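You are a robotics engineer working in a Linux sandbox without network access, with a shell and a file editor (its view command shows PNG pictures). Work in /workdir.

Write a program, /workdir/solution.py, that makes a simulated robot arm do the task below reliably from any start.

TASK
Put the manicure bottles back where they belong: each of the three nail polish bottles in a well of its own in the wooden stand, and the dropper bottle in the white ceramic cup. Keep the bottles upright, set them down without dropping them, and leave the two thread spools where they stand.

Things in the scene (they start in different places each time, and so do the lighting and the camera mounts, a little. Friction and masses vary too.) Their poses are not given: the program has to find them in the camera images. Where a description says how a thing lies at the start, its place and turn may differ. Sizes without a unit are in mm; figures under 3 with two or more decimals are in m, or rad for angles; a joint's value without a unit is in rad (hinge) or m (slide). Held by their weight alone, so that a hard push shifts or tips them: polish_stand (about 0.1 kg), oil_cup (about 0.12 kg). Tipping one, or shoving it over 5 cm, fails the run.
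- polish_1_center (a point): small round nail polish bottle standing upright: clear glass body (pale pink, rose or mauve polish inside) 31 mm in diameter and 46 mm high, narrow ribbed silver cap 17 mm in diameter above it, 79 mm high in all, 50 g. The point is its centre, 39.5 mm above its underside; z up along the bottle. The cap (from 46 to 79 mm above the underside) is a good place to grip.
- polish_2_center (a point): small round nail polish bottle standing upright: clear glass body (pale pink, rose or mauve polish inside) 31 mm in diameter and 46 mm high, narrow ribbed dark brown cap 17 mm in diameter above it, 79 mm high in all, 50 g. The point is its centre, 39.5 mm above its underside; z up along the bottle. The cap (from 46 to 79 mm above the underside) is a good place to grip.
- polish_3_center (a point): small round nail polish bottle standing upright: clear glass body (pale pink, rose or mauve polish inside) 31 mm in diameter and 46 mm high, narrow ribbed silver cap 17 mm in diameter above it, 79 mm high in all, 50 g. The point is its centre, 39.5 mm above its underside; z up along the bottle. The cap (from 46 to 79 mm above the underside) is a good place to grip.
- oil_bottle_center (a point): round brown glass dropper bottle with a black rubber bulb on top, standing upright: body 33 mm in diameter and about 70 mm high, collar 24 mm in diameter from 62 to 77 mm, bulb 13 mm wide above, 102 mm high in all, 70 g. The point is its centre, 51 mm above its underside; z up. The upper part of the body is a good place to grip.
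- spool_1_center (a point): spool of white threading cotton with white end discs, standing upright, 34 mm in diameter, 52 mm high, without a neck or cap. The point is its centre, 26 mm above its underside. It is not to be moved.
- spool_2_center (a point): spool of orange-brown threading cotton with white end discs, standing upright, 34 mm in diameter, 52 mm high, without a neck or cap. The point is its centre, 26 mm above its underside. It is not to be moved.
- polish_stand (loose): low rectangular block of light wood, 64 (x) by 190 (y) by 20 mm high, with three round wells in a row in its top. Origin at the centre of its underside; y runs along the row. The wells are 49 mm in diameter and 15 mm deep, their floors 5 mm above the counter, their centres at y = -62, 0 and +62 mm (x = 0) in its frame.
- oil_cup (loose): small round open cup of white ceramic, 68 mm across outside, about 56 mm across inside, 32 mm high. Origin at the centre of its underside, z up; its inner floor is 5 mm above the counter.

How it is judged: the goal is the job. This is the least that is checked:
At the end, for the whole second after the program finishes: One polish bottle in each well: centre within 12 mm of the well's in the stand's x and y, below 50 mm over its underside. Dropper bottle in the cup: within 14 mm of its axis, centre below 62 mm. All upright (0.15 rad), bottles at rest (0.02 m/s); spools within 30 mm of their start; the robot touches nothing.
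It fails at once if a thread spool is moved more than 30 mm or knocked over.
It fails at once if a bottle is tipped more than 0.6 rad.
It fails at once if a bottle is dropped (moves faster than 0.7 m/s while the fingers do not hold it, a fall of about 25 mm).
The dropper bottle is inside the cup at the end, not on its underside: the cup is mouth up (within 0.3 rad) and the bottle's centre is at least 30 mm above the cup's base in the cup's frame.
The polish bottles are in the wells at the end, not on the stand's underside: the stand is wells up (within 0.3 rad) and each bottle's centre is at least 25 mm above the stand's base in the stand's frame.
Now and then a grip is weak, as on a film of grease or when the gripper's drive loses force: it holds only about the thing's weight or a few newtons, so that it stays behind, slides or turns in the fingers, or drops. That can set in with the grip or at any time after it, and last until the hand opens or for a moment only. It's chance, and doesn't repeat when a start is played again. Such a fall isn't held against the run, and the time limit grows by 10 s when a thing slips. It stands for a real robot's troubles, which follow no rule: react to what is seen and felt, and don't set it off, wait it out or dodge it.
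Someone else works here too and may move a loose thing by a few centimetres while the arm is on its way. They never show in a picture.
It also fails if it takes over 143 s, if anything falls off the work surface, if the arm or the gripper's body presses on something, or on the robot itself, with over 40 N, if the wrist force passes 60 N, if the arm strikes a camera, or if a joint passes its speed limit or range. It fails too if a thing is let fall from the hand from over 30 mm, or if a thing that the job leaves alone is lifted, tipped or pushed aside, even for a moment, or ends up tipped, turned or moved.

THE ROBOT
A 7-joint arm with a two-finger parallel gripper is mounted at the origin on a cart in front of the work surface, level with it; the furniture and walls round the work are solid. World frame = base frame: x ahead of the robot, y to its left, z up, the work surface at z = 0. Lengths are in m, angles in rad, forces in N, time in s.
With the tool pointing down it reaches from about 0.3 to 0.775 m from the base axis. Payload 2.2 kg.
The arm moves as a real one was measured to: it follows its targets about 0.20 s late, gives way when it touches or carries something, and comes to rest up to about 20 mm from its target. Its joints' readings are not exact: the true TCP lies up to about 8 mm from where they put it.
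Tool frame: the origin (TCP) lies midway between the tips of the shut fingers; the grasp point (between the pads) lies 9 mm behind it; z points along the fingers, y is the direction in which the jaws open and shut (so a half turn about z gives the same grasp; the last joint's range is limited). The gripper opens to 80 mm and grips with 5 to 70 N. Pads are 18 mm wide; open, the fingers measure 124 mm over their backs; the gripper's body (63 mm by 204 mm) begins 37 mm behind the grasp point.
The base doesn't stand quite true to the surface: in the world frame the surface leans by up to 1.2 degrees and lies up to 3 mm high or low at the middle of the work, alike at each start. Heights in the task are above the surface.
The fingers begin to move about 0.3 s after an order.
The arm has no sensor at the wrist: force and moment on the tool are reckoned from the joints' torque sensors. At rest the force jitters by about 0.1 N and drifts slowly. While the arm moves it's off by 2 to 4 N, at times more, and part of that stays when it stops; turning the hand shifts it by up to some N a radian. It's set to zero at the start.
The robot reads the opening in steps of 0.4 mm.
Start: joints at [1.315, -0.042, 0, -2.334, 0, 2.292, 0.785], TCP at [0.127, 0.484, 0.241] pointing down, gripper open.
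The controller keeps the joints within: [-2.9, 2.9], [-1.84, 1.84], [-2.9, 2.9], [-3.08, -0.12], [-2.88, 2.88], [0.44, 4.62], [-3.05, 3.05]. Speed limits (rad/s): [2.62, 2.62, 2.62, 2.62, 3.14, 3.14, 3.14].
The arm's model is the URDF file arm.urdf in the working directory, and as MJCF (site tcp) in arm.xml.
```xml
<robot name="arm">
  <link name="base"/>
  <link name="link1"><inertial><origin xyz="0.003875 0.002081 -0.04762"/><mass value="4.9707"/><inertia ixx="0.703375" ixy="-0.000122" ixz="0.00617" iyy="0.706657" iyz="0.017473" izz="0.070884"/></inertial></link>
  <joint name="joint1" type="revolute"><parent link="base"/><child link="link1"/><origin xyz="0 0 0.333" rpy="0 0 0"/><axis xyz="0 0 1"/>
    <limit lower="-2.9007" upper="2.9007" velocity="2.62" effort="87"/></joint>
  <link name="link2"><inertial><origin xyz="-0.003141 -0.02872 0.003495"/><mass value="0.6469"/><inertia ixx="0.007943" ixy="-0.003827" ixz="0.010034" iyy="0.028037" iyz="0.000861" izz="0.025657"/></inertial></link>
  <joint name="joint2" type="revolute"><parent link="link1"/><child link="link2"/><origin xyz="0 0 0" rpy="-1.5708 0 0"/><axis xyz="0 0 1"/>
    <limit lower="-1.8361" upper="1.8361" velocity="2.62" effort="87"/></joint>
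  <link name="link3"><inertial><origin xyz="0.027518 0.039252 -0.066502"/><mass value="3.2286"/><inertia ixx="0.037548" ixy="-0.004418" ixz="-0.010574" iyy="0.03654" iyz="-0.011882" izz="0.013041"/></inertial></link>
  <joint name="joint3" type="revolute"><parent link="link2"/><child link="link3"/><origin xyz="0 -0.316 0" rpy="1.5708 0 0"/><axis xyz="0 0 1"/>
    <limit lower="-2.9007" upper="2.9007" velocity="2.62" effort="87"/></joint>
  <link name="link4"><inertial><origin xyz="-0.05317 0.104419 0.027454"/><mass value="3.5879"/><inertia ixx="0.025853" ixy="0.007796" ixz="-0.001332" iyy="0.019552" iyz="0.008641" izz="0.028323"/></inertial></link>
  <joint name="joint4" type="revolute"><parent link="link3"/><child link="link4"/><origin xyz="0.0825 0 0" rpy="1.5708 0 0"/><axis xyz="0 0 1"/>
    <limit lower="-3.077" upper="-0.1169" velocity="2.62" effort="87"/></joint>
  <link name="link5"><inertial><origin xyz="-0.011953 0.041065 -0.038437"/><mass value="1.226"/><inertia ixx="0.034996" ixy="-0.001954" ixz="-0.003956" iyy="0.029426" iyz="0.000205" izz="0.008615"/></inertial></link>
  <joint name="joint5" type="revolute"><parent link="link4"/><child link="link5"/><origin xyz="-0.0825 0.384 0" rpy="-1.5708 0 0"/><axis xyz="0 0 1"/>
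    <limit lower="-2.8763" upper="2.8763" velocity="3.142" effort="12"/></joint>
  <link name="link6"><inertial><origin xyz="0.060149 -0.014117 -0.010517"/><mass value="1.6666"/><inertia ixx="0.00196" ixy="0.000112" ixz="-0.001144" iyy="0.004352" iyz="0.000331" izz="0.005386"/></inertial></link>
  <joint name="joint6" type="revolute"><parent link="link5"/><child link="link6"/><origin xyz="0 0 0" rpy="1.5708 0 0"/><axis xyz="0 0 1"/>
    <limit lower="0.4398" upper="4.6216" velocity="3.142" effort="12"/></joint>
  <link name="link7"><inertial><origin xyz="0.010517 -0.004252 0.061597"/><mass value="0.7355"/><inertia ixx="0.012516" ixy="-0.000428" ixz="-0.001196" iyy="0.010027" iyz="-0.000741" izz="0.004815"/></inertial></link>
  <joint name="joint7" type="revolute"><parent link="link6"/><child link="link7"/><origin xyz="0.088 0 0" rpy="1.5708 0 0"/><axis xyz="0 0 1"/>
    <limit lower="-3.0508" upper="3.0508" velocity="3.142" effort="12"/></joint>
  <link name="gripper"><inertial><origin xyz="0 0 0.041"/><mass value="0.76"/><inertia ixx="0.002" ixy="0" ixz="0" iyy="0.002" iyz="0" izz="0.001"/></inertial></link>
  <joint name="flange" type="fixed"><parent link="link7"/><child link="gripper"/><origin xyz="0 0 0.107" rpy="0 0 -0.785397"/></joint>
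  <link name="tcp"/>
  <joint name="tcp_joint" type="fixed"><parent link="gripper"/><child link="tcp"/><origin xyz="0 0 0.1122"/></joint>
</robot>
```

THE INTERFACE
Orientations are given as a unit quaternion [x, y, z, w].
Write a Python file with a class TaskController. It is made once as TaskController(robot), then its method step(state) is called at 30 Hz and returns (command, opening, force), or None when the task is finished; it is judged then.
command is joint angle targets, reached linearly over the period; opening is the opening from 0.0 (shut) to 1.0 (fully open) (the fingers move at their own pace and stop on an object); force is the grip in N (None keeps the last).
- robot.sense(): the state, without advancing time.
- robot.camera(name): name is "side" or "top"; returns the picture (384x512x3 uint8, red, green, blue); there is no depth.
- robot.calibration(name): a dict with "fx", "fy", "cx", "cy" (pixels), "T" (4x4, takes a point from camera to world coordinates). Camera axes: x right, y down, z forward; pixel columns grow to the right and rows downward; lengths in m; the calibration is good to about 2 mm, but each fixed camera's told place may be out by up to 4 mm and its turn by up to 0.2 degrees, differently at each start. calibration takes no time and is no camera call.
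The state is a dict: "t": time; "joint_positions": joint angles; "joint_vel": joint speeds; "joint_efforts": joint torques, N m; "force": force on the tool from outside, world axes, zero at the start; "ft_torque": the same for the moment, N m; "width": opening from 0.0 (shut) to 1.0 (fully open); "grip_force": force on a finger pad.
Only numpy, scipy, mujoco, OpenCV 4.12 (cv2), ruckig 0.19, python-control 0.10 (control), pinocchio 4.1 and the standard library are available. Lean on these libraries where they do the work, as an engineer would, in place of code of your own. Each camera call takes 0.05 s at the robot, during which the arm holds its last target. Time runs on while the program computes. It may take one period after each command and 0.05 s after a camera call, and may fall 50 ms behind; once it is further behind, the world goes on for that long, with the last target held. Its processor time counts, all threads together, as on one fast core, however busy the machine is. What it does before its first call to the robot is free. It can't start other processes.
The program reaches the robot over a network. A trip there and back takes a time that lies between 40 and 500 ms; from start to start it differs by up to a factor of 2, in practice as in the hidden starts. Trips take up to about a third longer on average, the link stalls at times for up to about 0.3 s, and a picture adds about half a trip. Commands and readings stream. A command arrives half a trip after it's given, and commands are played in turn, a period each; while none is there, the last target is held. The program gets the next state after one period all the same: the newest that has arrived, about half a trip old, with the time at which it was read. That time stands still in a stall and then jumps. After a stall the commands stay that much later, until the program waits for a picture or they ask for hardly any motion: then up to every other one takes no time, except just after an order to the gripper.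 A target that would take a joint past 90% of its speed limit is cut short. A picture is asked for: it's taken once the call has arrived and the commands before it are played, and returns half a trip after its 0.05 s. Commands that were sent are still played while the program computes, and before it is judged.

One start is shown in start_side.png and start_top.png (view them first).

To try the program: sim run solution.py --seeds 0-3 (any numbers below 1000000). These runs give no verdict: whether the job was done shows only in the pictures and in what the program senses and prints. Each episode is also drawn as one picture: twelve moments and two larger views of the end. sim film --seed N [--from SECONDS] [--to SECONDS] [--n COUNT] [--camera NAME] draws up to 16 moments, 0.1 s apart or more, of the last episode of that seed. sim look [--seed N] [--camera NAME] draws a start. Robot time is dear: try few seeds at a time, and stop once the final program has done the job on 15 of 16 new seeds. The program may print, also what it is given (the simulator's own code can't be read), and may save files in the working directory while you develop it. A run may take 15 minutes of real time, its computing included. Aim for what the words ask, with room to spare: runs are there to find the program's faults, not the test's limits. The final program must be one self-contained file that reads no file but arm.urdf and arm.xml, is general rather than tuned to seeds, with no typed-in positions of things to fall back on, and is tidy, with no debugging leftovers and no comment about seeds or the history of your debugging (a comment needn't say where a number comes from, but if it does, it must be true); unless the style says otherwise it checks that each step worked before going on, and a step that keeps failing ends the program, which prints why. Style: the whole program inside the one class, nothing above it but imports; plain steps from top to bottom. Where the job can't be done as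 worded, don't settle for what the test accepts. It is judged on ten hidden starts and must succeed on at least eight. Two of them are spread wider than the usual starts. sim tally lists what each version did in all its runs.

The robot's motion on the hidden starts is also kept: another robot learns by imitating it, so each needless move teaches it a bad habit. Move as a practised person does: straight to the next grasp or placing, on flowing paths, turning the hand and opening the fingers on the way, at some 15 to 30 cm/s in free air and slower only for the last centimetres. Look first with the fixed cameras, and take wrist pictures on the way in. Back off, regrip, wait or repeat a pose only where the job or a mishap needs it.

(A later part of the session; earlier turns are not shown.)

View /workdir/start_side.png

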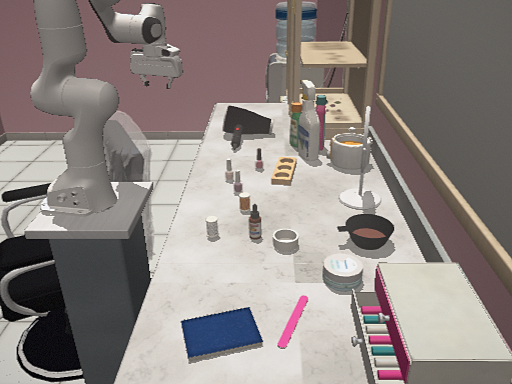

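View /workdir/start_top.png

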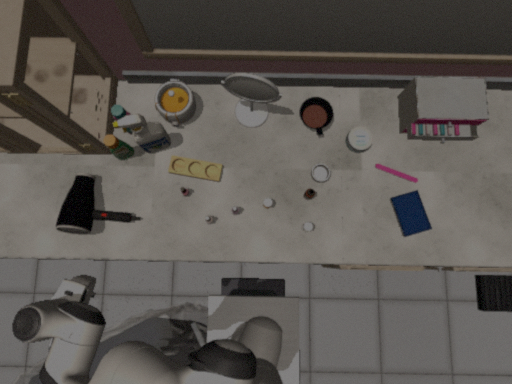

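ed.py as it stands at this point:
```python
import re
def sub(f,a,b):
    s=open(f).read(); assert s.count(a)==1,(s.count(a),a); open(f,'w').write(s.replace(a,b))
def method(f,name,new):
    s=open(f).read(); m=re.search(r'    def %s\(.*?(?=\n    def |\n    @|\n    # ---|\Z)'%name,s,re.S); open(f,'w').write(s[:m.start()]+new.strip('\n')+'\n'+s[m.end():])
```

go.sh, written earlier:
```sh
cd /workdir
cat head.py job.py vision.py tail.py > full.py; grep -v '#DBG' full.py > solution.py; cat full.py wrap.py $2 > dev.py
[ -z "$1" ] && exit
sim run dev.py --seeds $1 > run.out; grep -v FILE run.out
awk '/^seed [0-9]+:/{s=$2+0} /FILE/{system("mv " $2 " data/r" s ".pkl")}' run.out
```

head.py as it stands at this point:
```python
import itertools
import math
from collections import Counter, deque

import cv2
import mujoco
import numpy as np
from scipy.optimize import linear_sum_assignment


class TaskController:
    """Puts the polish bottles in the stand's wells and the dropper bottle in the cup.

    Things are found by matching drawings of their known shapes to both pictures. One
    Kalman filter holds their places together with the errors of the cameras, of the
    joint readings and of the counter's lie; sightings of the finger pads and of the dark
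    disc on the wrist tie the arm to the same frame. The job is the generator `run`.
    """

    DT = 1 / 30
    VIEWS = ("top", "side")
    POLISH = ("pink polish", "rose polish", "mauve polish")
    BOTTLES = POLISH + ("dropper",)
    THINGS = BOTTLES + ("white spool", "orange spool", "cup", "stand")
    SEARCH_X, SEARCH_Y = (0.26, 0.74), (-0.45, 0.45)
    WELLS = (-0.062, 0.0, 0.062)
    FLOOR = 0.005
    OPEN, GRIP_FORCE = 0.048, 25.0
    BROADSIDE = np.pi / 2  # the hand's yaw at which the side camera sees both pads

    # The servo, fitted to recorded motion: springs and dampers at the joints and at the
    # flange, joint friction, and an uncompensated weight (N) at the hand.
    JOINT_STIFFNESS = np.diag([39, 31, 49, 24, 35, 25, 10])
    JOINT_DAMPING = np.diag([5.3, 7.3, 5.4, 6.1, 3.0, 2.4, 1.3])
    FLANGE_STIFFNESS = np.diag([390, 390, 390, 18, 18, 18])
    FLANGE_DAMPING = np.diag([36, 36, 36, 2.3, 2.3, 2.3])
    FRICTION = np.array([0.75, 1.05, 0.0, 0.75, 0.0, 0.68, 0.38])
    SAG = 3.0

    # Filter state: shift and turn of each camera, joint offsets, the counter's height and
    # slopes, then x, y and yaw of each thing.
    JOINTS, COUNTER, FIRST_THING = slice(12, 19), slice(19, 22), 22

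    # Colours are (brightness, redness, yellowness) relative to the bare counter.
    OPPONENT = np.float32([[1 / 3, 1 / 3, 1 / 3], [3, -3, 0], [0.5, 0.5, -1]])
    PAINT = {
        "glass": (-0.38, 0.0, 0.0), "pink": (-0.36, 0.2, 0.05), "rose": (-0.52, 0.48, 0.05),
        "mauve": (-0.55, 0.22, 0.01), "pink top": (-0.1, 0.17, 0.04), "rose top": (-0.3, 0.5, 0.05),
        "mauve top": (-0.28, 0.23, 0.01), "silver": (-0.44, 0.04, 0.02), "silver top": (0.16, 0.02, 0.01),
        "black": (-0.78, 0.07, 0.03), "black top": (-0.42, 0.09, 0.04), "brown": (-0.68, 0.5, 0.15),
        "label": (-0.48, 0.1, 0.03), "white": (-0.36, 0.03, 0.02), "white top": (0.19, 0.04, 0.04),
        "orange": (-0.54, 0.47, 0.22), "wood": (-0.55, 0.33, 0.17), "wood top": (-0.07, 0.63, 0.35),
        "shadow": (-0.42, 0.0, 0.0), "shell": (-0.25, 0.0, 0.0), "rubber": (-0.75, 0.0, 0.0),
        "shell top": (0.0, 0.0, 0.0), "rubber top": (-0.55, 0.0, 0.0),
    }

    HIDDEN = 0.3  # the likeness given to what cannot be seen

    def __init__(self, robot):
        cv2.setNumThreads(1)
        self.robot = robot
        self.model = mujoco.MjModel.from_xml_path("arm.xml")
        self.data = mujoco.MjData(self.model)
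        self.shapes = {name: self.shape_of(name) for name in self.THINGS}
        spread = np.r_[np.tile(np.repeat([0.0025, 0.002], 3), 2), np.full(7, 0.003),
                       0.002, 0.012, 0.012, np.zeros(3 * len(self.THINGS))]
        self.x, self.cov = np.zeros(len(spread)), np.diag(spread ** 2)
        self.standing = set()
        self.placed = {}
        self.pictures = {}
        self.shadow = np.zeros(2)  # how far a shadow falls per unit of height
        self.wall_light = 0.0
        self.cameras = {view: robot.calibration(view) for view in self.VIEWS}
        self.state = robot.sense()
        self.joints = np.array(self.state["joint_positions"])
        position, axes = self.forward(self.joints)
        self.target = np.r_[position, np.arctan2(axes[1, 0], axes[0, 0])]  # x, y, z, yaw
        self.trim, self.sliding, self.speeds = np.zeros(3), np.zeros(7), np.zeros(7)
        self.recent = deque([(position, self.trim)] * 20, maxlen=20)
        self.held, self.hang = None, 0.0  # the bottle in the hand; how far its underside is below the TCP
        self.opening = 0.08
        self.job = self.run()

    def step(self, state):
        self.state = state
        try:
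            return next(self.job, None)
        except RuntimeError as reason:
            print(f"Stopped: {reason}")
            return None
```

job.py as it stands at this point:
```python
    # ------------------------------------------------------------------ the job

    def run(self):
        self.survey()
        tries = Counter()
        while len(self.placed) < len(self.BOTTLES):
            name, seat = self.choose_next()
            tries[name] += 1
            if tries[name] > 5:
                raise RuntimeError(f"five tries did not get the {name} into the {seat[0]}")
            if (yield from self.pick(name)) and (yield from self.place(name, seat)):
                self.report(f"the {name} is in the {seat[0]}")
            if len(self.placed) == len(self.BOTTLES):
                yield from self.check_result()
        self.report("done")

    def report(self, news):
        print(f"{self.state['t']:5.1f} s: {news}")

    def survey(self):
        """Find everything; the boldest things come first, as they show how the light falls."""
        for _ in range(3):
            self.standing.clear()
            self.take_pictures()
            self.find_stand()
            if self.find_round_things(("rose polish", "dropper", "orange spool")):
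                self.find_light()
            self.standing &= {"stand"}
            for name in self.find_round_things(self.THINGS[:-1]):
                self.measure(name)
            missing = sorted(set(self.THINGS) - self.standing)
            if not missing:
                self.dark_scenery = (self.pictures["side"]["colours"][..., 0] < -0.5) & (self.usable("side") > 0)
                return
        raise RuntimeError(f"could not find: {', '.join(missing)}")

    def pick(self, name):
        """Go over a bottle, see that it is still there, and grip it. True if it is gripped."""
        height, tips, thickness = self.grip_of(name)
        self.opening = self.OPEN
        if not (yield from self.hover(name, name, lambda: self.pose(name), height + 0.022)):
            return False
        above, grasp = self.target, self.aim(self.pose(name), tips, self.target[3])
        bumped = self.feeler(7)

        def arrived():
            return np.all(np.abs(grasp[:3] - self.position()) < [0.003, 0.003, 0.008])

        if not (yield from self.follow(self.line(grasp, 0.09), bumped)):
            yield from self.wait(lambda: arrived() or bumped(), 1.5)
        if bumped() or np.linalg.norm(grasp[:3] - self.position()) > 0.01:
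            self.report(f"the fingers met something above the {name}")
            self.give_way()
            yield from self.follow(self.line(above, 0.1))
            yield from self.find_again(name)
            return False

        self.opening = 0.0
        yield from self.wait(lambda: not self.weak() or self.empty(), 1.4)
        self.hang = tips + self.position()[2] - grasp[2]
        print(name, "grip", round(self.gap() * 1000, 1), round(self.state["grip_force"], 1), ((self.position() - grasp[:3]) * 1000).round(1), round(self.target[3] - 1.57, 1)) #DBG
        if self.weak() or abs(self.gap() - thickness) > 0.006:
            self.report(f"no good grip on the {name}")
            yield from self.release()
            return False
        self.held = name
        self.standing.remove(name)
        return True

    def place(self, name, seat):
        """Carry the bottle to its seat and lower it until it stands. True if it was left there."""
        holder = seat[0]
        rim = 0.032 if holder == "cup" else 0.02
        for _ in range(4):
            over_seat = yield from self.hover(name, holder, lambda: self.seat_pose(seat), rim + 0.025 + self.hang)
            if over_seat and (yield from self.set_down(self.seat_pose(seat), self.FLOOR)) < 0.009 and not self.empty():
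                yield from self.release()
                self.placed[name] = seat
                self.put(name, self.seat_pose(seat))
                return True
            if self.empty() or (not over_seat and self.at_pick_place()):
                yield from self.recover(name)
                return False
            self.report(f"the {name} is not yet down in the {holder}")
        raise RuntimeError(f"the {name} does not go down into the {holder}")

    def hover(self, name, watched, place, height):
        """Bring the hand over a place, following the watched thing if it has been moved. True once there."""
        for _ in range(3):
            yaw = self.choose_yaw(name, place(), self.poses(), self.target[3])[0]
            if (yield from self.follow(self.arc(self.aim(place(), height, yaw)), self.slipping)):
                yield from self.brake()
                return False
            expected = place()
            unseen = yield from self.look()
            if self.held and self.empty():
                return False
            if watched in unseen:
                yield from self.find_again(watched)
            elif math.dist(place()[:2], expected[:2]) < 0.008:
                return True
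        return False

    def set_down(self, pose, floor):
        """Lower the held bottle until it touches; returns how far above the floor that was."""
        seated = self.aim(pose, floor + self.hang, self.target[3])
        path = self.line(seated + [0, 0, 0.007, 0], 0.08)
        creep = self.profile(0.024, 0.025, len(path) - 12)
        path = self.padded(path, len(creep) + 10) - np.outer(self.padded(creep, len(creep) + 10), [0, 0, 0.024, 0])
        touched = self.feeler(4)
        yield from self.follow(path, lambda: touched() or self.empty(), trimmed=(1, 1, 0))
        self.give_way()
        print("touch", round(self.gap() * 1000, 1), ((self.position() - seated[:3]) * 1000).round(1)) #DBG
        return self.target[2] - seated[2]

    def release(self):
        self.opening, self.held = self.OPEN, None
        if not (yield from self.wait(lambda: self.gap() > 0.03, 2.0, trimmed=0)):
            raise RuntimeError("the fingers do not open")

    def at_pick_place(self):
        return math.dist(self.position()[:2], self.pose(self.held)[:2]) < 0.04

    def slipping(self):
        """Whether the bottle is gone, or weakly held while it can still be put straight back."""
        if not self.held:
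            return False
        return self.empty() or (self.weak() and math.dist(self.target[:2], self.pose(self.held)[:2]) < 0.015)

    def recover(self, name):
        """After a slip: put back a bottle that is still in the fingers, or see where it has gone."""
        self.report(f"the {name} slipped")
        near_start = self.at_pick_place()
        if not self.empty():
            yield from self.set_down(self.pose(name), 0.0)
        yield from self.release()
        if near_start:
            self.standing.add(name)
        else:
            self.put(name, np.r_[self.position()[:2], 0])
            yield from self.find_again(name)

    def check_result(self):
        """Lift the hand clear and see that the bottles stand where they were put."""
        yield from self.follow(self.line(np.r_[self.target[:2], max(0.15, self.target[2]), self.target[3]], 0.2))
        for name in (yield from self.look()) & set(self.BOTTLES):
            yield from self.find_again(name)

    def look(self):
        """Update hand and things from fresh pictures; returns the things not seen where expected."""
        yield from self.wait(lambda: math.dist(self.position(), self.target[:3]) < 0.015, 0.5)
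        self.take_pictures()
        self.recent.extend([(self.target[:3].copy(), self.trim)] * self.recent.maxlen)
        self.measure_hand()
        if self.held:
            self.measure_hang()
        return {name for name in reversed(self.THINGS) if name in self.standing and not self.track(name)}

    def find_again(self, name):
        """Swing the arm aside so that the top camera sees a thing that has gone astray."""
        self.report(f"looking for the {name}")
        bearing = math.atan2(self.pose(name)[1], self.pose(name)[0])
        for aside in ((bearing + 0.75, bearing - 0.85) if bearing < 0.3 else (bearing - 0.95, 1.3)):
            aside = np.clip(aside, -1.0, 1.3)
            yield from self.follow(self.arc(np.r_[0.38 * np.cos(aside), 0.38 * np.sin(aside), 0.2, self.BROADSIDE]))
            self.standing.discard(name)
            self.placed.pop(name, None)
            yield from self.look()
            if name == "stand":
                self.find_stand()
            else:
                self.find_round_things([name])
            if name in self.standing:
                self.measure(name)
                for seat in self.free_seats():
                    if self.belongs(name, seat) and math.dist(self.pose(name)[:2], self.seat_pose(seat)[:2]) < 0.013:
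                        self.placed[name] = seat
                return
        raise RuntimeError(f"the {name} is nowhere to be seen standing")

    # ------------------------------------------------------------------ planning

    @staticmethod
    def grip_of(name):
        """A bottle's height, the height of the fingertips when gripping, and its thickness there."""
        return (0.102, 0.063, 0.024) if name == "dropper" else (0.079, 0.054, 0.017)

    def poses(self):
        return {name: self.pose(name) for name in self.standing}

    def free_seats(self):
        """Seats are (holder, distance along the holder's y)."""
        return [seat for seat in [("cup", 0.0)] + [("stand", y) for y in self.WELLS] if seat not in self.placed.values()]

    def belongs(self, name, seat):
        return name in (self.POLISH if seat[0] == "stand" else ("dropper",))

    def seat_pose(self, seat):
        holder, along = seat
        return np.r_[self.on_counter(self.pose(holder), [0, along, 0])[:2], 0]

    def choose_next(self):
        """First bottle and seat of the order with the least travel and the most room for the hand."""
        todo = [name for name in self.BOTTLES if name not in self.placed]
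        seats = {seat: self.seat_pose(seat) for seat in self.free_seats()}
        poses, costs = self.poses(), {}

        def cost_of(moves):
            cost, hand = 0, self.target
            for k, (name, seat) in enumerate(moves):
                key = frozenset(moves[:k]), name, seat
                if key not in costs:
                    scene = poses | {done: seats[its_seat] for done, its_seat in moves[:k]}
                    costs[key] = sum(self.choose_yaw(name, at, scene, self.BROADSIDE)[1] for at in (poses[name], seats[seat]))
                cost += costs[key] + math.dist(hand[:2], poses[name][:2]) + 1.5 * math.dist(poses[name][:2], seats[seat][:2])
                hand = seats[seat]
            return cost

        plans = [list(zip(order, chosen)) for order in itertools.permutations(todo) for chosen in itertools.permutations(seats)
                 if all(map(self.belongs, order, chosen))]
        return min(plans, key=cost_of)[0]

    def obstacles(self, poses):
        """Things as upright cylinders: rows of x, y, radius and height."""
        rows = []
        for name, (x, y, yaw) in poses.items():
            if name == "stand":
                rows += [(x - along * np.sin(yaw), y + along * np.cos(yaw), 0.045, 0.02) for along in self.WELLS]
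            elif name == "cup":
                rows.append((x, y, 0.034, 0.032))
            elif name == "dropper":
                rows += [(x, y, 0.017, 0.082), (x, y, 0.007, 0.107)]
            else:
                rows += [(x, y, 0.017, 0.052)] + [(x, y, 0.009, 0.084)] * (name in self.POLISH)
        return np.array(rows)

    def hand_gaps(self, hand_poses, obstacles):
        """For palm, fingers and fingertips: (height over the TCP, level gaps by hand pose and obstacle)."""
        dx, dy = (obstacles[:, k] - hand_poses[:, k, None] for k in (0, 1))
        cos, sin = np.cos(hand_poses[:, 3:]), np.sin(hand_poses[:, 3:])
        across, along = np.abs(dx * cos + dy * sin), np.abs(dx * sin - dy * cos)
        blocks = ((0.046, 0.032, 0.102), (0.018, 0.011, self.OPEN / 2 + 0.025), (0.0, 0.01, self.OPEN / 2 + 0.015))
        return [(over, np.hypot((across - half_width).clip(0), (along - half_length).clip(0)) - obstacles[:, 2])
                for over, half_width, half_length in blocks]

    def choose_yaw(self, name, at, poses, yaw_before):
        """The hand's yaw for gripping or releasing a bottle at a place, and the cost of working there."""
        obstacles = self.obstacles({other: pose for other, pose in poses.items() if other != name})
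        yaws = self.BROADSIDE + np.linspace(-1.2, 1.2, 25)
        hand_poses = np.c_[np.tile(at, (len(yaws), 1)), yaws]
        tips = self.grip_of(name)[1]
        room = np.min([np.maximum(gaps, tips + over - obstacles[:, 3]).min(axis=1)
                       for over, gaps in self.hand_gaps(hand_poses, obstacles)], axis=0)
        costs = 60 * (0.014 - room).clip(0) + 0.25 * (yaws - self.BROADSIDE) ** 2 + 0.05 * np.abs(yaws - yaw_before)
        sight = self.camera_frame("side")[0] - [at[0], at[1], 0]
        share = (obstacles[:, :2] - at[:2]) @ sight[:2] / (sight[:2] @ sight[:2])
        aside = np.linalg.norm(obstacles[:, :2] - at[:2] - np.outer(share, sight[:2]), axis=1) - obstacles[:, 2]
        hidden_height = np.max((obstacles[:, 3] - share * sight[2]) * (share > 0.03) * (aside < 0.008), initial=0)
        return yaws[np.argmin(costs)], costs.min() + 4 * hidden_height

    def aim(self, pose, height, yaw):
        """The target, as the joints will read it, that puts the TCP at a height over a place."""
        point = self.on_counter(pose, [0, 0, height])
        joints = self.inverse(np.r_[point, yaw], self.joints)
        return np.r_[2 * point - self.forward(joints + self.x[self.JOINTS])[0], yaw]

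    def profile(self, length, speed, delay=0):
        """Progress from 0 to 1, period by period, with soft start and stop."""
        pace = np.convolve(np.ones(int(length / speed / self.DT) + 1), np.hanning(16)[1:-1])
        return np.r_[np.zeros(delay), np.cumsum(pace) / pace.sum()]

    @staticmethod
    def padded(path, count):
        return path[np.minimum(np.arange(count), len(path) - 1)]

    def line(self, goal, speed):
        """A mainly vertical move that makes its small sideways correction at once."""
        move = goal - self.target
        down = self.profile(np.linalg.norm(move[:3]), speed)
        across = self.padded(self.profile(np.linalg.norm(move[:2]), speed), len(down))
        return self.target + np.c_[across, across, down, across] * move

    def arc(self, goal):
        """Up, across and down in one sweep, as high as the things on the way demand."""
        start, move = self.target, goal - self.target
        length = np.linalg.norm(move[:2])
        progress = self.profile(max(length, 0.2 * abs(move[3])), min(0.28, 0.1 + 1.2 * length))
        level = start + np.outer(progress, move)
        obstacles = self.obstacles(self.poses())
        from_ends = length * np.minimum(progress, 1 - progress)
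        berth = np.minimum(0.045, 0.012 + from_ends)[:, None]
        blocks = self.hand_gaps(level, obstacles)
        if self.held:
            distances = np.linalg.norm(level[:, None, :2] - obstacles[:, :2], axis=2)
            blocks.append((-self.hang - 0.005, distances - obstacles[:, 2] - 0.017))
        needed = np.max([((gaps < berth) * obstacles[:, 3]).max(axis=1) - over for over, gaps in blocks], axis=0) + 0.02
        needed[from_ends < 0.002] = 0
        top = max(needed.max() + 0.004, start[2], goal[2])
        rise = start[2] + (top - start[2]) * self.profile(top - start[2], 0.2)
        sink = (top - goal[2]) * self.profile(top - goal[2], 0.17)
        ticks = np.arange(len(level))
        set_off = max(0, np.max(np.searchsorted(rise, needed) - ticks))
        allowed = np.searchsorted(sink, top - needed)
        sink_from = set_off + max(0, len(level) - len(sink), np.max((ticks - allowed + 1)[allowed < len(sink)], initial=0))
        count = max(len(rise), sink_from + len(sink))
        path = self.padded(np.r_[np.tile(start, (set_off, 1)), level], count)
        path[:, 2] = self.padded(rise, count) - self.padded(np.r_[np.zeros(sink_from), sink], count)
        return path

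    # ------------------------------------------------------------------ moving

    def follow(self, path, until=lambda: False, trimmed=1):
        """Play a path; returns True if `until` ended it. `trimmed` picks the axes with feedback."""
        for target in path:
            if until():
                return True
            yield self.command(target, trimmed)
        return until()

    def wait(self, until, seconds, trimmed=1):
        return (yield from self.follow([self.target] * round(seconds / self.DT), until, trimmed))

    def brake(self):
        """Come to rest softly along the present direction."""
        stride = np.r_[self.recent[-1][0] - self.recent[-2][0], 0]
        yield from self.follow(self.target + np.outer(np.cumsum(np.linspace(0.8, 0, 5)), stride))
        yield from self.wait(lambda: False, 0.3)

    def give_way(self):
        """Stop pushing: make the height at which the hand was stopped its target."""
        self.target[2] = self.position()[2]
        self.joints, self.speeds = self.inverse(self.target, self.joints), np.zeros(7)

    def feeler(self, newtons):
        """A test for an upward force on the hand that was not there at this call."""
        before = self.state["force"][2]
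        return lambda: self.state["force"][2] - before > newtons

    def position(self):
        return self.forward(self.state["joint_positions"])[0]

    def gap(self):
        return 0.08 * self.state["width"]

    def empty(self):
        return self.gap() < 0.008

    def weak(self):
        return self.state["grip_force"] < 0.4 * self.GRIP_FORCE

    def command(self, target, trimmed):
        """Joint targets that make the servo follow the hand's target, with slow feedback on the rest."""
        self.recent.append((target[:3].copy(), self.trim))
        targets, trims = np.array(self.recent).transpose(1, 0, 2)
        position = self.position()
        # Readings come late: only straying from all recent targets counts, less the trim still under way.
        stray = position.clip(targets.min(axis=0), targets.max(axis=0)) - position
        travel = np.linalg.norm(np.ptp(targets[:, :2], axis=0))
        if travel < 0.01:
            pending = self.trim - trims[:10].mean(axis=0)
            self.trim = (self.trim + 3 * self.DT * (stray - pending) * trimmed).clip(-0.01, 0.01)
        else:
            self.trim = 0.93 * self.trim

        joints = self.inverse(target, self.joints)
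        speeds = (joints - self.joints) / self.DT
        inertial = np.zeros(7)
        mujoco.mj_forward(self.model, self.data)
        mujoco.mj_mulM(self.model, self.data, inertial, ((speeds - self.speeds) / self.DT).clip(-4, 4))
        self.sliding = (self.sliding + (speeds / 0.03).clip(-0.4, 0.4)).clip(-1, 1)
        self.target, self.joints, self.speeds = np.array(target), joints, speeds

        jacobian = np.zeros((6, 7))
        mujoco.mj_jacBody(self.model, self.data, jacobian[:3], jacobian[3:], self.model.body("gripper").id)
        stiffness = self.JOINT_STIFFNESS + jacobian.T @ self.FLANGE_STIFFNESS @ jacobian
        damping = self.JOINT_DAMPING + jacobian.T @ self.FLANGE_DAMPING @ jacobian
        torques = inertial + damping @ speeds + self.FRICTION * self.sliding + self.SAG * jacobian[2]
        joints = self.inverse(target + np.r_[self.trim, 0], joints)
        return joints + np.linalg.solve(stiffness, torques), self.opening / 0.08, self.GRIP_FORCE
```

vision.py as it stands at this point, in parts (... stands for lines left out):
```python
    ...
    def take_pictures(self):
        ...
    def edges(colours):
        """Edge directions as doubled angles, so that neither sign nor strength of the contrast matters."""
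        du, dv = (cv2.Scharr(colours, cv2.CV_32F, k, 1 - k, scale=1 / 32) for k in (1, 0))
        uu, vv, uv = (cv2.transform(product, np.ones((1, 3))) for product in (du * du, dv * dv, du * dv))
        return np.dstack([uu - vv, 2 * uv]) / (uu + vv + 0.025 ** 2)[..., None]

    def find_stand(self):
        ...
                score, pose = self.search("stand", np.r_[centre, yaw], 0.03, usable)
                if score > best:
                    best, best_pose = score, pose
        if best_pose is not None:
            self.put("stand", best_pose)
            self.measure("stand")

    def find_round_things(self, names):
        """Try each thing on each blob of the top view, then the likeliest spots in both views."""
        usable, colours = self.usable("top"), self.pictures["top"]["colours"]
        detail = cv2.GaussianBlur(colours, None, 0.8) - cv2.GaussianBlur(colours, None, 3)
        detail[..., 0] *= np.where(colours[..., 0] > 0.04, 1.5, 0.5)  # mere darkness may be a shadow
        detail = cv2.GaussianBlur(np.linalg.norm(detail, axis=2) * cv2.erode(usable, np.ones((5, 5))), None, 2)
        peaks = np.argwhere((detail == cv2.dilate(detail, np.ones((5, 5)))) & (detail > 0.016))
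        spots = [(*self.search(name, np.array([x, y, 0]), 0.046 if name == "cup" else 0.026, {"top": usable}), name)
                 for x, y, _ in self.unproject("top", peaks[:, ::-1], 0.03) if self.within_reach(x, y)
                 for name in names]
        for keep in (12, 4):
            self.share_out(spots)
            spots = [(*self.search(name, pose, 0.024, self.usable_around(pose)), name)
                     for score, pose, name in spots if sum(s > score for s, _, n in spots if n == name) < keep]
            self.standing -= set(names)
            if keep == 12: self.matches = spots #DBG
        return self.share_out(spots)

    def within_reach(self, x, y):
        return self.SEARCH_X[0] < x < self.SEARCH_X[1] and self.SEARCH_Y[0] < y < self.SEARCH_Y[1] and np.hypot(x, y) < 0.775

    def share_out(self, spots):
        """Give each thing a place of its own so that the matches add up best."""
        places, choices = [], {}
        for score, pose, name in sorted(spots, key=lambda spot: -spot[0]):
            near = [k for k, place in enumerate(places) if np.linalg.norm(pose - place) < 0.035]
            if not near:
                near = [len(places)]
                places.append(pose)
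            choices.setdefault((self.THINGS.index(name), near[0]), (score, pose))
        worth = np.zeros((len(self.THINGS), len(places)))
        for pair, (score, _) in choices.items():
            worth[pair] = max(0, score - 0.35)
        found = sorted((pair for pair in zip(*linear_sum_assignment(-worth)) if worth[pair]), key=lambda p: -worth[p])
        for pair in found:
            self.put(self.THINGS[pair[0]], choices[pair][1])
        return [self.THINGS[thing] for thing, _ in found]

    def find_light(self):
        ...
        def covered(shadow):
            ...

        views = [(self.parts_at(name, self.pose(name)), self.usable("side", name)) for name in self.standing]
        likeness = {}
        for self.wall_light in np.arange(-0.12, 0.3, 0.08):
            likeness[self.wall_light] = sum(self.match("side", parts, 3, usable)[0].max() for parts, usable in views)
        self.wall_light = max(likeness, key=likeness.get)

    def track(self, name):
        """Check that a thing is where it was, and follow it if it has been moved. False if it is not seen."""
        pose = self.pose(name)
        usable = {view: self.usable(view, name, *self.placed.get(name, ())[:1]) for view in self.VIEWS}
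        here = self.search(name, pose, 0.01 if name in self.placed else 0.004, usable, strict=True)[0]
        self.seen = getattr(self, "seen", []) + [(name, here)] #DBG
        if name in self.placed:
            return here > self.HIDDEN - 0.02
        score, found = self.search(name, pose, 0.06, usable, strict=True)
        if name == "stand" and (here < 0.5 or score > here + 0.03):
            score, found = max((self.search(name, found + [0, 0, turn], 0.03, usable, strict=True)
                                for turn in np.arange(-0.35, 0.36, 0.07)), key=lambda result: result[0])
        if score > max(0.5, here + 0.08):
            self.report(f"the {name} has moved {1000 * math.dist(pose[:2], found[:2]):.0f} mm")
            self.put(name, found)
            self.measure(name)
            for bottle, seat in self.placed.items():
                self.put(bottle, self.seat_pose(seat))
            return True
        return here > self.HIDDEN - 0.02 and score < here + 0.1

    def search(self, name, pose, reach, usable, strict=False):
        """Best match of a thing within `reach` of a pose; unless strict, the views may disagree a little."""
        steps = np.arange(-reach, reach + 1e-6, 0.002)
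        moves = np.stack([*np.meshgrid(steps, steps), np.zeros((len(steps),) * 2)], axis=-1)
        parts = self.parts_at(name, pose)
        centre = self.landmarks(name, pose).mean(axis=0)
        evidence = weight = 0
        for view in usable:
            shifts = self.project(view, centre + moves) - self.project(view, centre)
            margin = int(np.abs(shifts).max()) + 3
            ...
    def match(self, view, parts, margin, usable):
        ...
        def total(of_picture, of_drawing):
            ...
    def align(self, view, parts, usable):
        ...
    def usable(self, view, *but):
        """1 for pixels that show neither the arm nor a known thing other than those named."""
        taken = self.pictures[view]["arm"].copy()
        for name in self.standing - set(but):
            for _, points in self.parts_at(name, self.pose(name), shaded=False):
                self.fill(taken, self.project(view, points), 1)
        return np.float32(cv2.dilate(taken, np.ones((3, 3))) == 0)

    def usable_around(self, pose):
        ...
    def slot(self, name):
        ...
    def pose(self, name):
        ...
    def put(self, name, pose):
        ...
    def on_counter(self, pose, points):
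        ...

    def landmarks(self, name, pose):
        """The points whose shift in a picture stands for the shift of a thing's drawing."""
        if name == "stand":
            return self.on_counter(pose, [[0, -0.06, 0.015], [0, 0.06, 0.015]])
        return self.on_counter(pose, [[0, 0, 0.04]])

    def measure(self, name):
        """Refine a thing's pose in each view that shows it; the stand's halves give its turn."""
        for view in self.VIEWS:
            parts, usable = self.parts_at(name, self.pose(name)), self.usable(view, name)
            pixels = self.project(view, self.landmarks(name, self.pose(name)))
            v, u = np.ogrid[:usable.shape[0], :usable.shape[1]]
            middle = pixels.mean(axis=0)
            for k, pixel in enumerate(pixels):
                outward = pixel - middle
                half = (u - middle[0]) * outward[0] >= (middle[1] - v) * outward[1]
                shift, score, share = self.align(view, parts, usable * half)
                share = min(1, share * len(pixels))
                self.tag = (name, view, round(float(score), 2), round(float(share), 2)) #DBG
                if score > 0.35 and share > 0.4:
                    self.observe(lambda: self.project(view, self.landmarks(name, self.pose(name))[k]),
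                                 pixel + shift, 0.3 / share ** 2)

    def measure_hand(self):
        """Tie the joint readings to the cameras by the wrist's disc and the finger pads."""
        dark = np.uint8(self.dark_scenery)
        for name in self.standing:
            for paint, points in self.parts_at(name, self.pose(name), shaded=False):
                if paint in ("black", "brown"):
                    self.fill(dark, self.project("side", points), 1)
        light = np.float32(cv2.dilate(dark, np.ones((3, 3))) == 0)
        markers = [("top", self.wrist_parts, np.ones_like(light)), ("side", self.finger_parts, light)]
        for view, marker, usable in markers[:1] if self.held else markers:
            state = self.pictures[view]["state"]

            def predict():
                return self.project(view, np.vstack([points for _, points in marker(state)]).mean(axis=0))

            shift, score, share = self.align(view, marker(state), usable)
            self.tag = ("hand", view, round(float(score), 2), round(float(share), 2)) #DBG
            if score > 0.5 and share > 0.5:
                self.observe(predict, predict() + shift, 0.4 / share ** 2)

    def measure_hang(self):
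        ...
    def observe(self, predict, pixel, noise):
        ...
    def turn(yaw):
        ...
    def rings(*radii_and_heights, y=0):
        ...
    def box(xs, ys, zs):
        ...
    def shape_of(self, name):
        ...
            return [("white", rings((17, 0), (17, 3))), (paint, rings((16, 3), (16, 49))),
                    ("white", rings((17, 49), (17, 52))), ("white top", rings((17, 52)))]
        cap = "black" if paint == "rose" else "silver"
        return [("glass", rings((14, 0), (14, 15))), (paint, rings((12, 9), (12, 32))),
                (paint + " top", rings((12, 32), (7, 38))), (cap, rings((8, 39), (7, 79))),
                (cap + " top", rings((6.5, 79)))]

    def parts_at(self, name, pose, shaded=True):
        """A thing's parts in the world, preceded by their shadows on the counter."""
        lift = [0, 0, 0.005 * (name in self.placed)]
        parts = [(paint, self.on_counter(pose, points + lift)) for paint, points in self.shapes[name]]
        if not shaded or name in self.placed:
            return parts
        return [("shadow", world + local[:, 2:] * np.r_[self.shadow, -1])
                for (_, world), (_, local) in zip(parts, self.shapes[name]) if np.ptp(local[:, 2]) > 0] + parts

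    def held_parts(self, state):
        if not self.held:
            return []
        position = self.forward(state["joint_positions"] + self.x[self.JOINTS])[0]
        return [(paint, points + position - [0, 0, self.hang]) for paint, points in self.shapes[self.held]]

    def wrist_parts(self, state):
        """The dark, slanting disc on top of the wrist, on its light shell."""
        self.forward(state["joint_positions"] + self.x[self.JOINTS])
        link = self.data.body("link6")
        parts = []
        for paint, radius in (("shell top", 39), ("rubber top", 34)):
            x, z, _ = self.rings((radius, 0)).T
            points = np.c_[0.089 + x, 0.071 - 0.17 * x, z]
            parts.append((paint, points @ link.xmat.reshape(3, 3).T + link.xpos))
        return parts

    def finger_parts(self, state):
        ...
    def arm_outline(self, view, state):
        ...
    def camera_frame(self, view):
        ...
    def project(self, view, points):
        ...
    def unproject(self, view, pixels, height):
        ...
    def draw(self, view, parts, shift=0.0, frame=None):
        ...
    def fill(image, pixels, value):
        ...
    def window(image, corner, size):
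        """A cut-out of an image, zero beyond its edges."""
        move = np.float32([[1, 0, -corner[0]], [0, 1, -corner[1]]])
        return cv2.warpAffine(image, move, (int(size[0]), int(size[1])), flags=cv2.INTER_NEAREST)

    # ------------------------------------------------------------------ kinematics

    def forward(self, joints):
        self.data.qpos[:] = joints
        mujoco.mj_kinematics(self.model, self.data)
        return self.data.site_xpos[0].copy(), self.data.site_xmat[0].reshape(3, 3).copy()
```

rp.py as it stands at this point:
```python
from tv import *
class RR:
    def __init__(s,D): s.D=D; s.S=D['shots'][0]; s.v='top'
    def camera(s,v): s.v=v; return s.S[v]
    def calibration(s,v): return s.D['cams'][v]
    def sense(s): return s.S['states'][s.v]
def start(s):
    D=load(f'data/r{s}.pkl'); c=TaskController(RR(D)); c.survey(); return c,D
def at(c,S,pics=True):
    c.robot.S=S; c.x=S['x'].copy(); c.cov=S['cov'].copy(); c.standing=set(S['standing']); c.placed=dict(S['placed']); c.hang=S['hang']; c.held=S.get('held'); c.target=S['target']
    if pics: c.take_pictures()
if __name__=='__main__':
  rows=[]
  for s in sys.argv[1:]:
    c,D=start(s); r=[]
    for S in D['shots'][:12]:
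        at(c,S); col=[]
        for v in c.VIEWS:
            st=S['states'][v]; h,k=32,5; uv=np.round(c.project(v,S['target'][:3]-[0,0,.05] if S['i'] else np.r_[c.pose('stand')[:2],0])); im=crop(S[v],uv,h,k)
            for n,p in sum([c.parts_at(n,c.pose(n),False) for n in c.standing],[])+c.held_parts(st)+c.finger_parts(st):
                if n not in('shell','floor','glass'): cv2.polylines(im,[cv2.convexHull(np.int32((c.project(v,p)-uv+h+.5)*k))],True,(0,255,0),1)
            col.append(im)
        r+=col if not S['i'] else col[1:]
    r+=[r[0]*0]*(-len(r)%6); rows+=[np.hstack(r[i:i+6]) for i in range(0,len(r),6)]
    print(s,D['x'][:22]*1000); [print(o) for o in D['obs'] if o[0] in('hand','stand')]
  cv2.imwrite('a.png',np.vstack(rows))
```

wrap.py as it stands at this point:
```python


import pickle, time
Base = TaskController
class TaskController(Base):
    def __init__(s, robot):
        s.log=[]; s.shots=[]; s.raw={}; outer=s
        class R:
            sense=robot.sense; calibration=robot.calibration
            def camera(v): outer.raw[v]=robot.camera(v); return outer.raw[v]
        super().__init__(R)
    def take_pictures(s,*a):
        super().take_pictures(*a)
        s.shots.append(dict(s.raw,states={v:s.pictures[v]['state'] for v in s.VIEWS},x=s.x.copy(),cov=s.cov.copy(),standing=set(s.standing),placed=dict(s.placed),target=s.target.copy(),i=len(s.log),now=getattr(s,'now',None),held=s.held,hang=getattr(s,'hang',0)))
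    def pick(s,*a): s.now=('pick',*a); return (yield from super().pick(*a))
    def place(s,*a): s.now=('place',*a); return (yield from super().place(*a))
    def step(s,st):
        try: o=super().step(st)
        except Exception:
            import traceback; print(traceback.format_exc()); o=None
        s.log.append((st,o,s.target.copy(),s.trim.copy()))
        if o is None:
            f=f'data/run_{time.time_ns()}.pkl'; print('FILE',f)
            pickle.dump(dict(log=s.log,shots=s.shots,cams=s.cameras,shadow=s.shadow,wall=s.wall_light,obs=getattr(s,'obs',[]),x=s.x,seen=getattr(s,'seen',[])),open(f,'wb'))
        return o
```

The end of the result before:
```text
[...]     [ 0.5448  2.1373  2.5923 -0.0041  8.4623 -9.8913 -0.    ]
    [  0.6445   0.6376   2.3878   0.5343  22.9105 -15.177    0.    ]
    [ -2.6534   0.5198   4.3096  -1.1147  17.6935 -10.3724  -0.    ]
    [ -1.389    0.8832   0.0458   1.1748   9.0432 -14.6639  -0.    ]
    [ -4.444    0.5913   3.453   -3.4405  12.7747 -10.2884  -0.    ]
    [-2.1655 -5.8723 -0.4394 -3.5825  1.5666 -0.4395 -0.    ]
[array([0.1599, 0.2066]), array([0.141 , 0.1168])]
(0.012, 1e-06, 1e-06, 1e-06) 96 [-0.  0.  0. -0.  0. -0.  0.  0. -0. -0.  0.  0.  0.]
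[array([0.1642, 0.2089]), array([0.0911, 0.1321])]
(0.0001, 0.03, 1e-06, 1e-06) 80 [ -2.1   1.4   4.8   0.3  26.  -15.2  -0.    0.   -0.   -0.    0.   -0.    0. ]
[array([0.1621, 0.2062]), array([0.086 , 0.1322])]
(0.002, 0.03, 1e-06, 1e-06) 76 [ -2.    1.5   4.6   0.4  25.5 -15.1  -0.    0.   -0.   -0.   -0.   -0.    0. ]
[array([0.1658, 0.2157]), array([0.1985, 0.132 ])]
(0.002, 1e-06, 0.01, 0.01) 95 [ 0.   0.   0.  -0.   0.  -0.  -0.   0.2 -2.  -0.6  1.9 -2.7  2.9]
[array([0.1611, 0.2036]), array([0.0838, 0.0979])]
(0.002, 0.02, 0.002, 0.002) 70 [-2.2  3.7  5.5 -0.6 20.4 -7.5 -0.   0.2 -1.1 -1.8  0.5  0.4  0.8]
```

```bash
cd /workdir; python - <<'E'
from ed import *
import re
sub('head.py','    SAG = 3.0\n','''    SAG = 3.0
    # True joint angles less their readings, fitted to pictures of the hand; the filter refines them.
    READING_OFFSETS = np.array([-0.002, 0.0015, 0.0045, 0.0, 0.025, -0.014, 0.0])
''')
sub('head.py','np.full(7, 0.003),','np.full(4, 0.003), np.full(3, 0.008),')
sub('head.py','np.array(self.state["joint_positions"])','self.state["joint_positions"] + self.READING_OFFSETS')
f='job.py'
sub(f,'self.forward(self.state["joint_positions"])[0]','self.forward(self.state["joint_positions"] + self.READING_OFFSETS)[0]')
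sub(f,'np.r_[self.trim, 0], joints)\n','np.r_[self.trim, 0], joints) - self.READING_OFFSETS\n')
sub(f,'(0.102, 0.063, 0.024)','(0.102, 0.066, 0.024)')
sub(f,'0.4 * self.GRIP_FORCE','0.3 * self.GRIP_FORCE')
sub(f,'''        for _ in range(3):
            yaw =''','''        searched = False
        for _ in range(4):
            yaw =''')
sub(f,'''            if watched in unseen:
''','''            if watched in unseen and not searched:
                searched = True
''')
sub(f,'''                return True
        return False

    def set_down''','''                return True
        raise RuntimeError(f"the {watched} does not stay in one place")

    def set_down''')
sub(f,'''            self.standing.discard(name)
            self.placed.pop(name, None)
            yield from self.look()
''','''            unseen = yield from self.look()
            if name in self.placed and name not in unseen:
                return
            self.standing.discard(name)
            self.placed.pop(name, None)
''')
sub(f,'self.find_round_things([name])','self.find_round_things([name], least=0.55)')
f='vision.py'
s=open(f).read().replace('self.forward(state["joint_positions"] + self.x[self.JOINTS])','self.true_pose(state)'); open(f,'w').write(s)
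sub(f,'    def forward(','''    def true_pose(self, state):
        return self.forward(state["joint_positions"] + self.READING_OFFSETS + self.x[self.JOINTS])

    def forward(''')
sub(f,'def find_round_things(self, names)','def find_round_things(self, names, least=0.4)')
sub(f,'            self.share_out(spots)','            self.share_out(spots, least)')
sub(f,'return self.share_out(spots)','return self.share_out(spots, least)')
sub(f,'def share_out(self, spots)','def share_out(self, spots, least)')
sub(f,'score - 0.35','score - least')
sub(f,'''        places, choices = [], {}
        for score, pose, name in sorted(spots, key=lambda spot: -spot[0]):
''','''        places, choices = [], {}
        taken = [self.pose(name)[:2] for name in self.standing - {"stand", "cup"}]
        for score, pose, name in sorted(spots, key=lambda spot: -spot[0]):
            if any(math.dist(pose[:2], other) < 0.028 for other in taken):
                continue
''')
method(f,'match','''
    def match(self, view, parts, margin, usable, channels=(1, 1, 1)):
        """For each shift within `margin` pixels: likeness of drawing and picture (up to 1), and trust in it.

        Likeness is half agreement of edges and half agreement in the chosen colour channels;
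        for a drawing that is blank in those channels the edges alone count.
        """
        corner, cover, paints = self.draw(view, parts)
        drawing = cover @ paints * np.float32(channels)
        near = cv2.dilate(np.float32(cover.sum(axis=2) > 0.3), np.ones((5, 5)))
        size = np.array(near.shape[::-1]) + 2 * margin
        seen = self.window(self.pictures[view]["colours"], corner - margin, size) * np.float32(channels)
        weight = self.window(usable, corner - margin, size)

        def total(of_picture, of_drawing):
            return cv2.matchTemplate(of_picture, of_drawing, cv2.TM_CCORR)

        own = slice(int(parts[0][0] == "shadow"), None)
        lines = self.edges(cover[..., own] @ paints[own])
        seen_lines = self.window(self.pictures[view]["edges"], corner - margin, size)
        shown = total(weight, (lines ** 2).sum(axis=2))
        likeness = total(weight[..., None] * seen_lines, lines) / (shown + 1)
        if np.abs(drawing).max() > 0.1:
            count = total(weight, near) + 1e-3
            seen_sum, drawn_sum = total(weight * seen[..., 0], near), total(weight, near * drawing[..., 0])
            shared = total(weight[..., None] * seen, near[..., None] * drawing) - seen_sum * drawn_sum / count
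            power = (total(weight * (seen ** 2).sum(axis=2), near) + total(weight, near * (drawing ** 2).sum(axis=2))
                     - (seen_sum ** 2 + drawn_sum ** 2) / count)
            likeness = likeness / 2 + shared / (power + 0.02)
        trust = np.clip(2 * shown / (lines ** 2).sum(), 0, 1)
        return trust * likeness + (1 - trust) * self.HIDDEN, trust
''')
sub(f,'(uu + vv + 0.025 ** 2)[..., None]','(uu + vv + (0.027 + 0.022 * colours[..., 0]) ** 2)[..., None]')
method(f,'search','''
    def search(self, name, pose, reach, usable, tracking=False):
        """Best likeness of a thing within `reach` of a pose, and the pose that has it."""
        scores, poses = self.likeness_map(name, pose, reach, usable, tracking)
        return scores.max(), poses[np.argmax(scores)]

    def likeness_map(self, name, pose, reach, usable, tracking):
        """Likeness of a thing on a grid of poses, the views weighted by how much of it they show.

        While tracking, the arm's shadow may lie on the thing, so brightness and sunlit faces
        are left out. Otherwise the views are allowed to disagree a little.
        """
        steps = np.arange(-reach, reach + 1e-6, 0.002)
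        moves = np.stack([*np.meshgrid(steps, steps), np.zeros((len(steps),) * 2)], axis=-1)
        centre = self.landmarks(name, pose).mean(axis=0)
        evidence = weight = 0
        for view in usable:
            shifts = self.project(view, centre + moves) - self.project(view, centre)
            margin = int(np.abs(shifts).max()) + 3
            if tracking and (view == "side" or name in self.placed):
                channels = (0, 0, 0) if name in self.placed else (0, 1, 1)
                scores, trust = self.match(view, self.parts_in_shade(name, pose), margin, usable[view], channels)
            else:
                scores, trust = self.match(view, self.parts_at(name, pose), margin, usable[view])
                if view == "side":
                    scores = cv2.dilate(scores, np.ones((5, 3)))
            evidence += cv2.remap(scores, np.float32(shifts + margin), None, cv2.INTER_CUBIC) - self.HIDDEN
            weight += cv2.remap(trust, np.float32(shifts + margin), None, cv2.INTER_LINEAR)
        return (self.HIDDEN + evidence / np.maximum(weight, 1)).ravel(), pose + moves.reshape(-1, 3)
''')
sub(f,'    def held_parts(','''    def parts_in_shade(self, name, pose):
        return [(paint.removesuffix(" top"), points) for paint, points in self.parts_at(name, pose, shaded=False)
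                if paint not in ("floor", "glass")]

    def held_parts(''')
method(f,'track','''
    def track(self, name):
        """Check that a thing is where it was, and follow it if it has been moved. False if it is not seen."""
        pose = self.pose(name)
        holder = self.placed.get(name, ())[:1]
        usable = {view: self.usable(view, name, *holder) for view in self.VIEWS}
        if holder:
            self.last = self.search(name, pose, 0.008, usable, tracking=True)[0], 0 #DBG
            return self.search(name, pose, 0.008, usable, tracking=True)[0] > self.HIDDEN - 0.03
        scores, poses = self.likeness_map(name, pose, 0.06, usable, tracking=True)
        here = scores[np.linalg.norm(poses - pose, axis=1) < 0.0045].max()
        score, found = scores.max(), poses[np.argmax(scores)]
        if name == "stand" and (here < 0.6 or score > here + 0.02):
            score, found = max((self.search(name, found + [0, 0, turn], 0.03, usable, tracking=True)
                                for turn in np.arange(-0.3, 0.31, 0.05)), key=lambda result: result[0])
        self.last = here, score #DBG
        if score > max(0.48, here + 0.06):
            self.report(f"the {name} has moved {1000 * math.dist(pose[:2], found[:2]):.0f} mm")
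            self.put(name, found)
            self.rough = found #DBG
            self.measure(name, least=0.6)
            for bottle, seat in self.placed.items():
                self.put(bottle, self.seat_pose(seat))
            return True
        return here > self.HIDDEN - 0.03 and score < here + 0.1
''')
sub(f,'def measure(self, name)','def measure(self, name, least=0.35)')
sub(f,'if score > 0.35 and share > 0.4','if score > least and share > 0.4')
s=open(f).read().replace('shaded=False','shadows=False').replace('shaded=True','shadows=True').replace('if not shaded','if not shadows'); open(f,'w').write(s)
sub('rp.py',"c.x=S['x'].copy();","c.x=S['x'].copy(); c.x[12:19]*=S.get('new',0);")
sub('wrap.py','held=s.held,','new=1,held=s.held,')
E
bash go.sh
cat > tt.py <<'E'
from rp import *
from multiprocessing import Pool
def job(s):
    c,D=start(s); c.report=lambda *a:0; rng=np.random.default_rng(0); out=[]; last=[]
    for k,S in enumerate(D['shots'][1:12]):
        if any(np.linalg.norm(S['target']-l)<.01 for l in last): continue
        last.append(S['target']); at(c,S); now=S['now']; w=now[1] if now[0]=='pick' else now[2][0]
        for n in sorted(S['standing']):
            at(c,S,False); p=c.pose(n); ok=c.track(n); mv=np.linalg.norm((c.pose(n)-p)[:2])
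            if n in c.placed: out.append(('placed',s,k,n,c.last[0])); continue
            out.append(('still',s,k,n,n==w,ok,mv,*c.last))
            if mv==0:
              for j in range(4 if n==w else 1):
                at(c,S,False); a=rng.uniform(0,6.3); c.x[c.slot(n)]+=np.r_[rng.uniform(.015,.04)*np.array([np.cos(a),np.sin(a)]),rng.uniform(-.15,.15)*(n=='stand')]; p1=c.pose(n); c.rough=p1; ok=c.track(n)
                er=lambda q:np.linalg.norm((q-p)*[1,1,.062*(n=='stand')])
                out.append(('moved',s,k,n,n==w,ok,er(c.pose(n)),er(c.rough),*c.last))
        at(c,S,False)
        for seat in c.free_seats():
            at(c,S,False); n='dropper' if seat[0]=='cup' else [b for b in c.POLISH if b not in c.placed][0]
            c.placed[n]=seat; c.put(n,c.seat_pose(seat)); c.track(n); out.append(('absent',s,k,n,c.last[0]))
    return out
O=sum(Pool(4).map(job,sys.argv[1:]),[]); f=lambda o:print(*[round(float(x),3) if isinstance(x,(float,np.floating)) else x for x in o])
for t in('placed','absent'): print(t,np.percentile([o[4] for o in O if o[0]==t],[0,5,25,50,75,95,100]))
print('still',sum(o[0]=='still' for o in O)); [f(o) for o in O if o[0]=='still' and (o[6]>0 or not o[5] or (o[4] and o[7]<.5))]
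for w in (True,False):
  M=[o for o in O if o[0]=='moved' and o[4]==w]; print('moved',w,len(M),'unseen',sum(not o[5] for o in M),[np.percentile([o[i] for o in M if o[5]],[50,75,90,95]) for i in(6,7)])
  if w: [f(o) for o in M if o[6]>.004]
E
OMP_NUM_THREADS=1 python tt.py 2 3 4 5
```

```text
multiprocessing.pool.RemoteTraceback: 
"""
Traceback (most recent call last):
  File "/workdir/tt.py", line 9, in job
    at(c,S,False); p=c.pose(n); ok=c.track(n); mv=np.linalg.norm((c.pose(n)-p)[:2])
                                   ~~~~~~~^^^
  File "/workdir/full.py", line 591, in track
    scores, poses = self.likeness_map(name, pose, 0.06, usable, tracking=True)
                    ~~~~~~~~~~~~~~~~~^^^^^^^^^^^^^^^^^^^^^^^^^^^^^^^^^^^^^^^^^
  File "/workdir/full.py", line 628, in likeness_map
    scores, trust = self.match(view, self.parts_in_shade(name, pose), margin, usable[view], channels)
                    ~~~~~~~~~~^^^^^^^^^^^^^^^^^^^^^^^^^^^^^^^^^^^^^^^^^^^^^^^^^^^^^^^^^^^^^^^^^^^^^^^
  File "/workdir/full.py", line 644, in match
    drawing = cover @ paints * np.float32(channels)
              ~~~~~~^~~~~~~~
ValueError: matmul: Input operand 1 has a mismatch in its core dimension 0, with gufunc signature (n?,k),(k,m?)->(n?,m?) (size 1 is different from 30)
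"""

The above exception was the direct cause of the following exception:

Traceback (most recent call last):
  File "/workdir/tt.py", line 22, in <module>
    O=sum(Pool(4).map(job,sys.argv[1:]),[]); f=lambda o:print(*[round(float(x),3) if isinstance(x,(float,np.floating)) else x for x in o])
          ~~~~~~~~~~~^^^^^^^^^^^^^^^^^^
ValueError: matmul: Input operand 1 has a mismatch in its core dimension 0, with gufunc signature (n?,k),(k,m?)->(n?,m?) (size 1 is different from 30)
```

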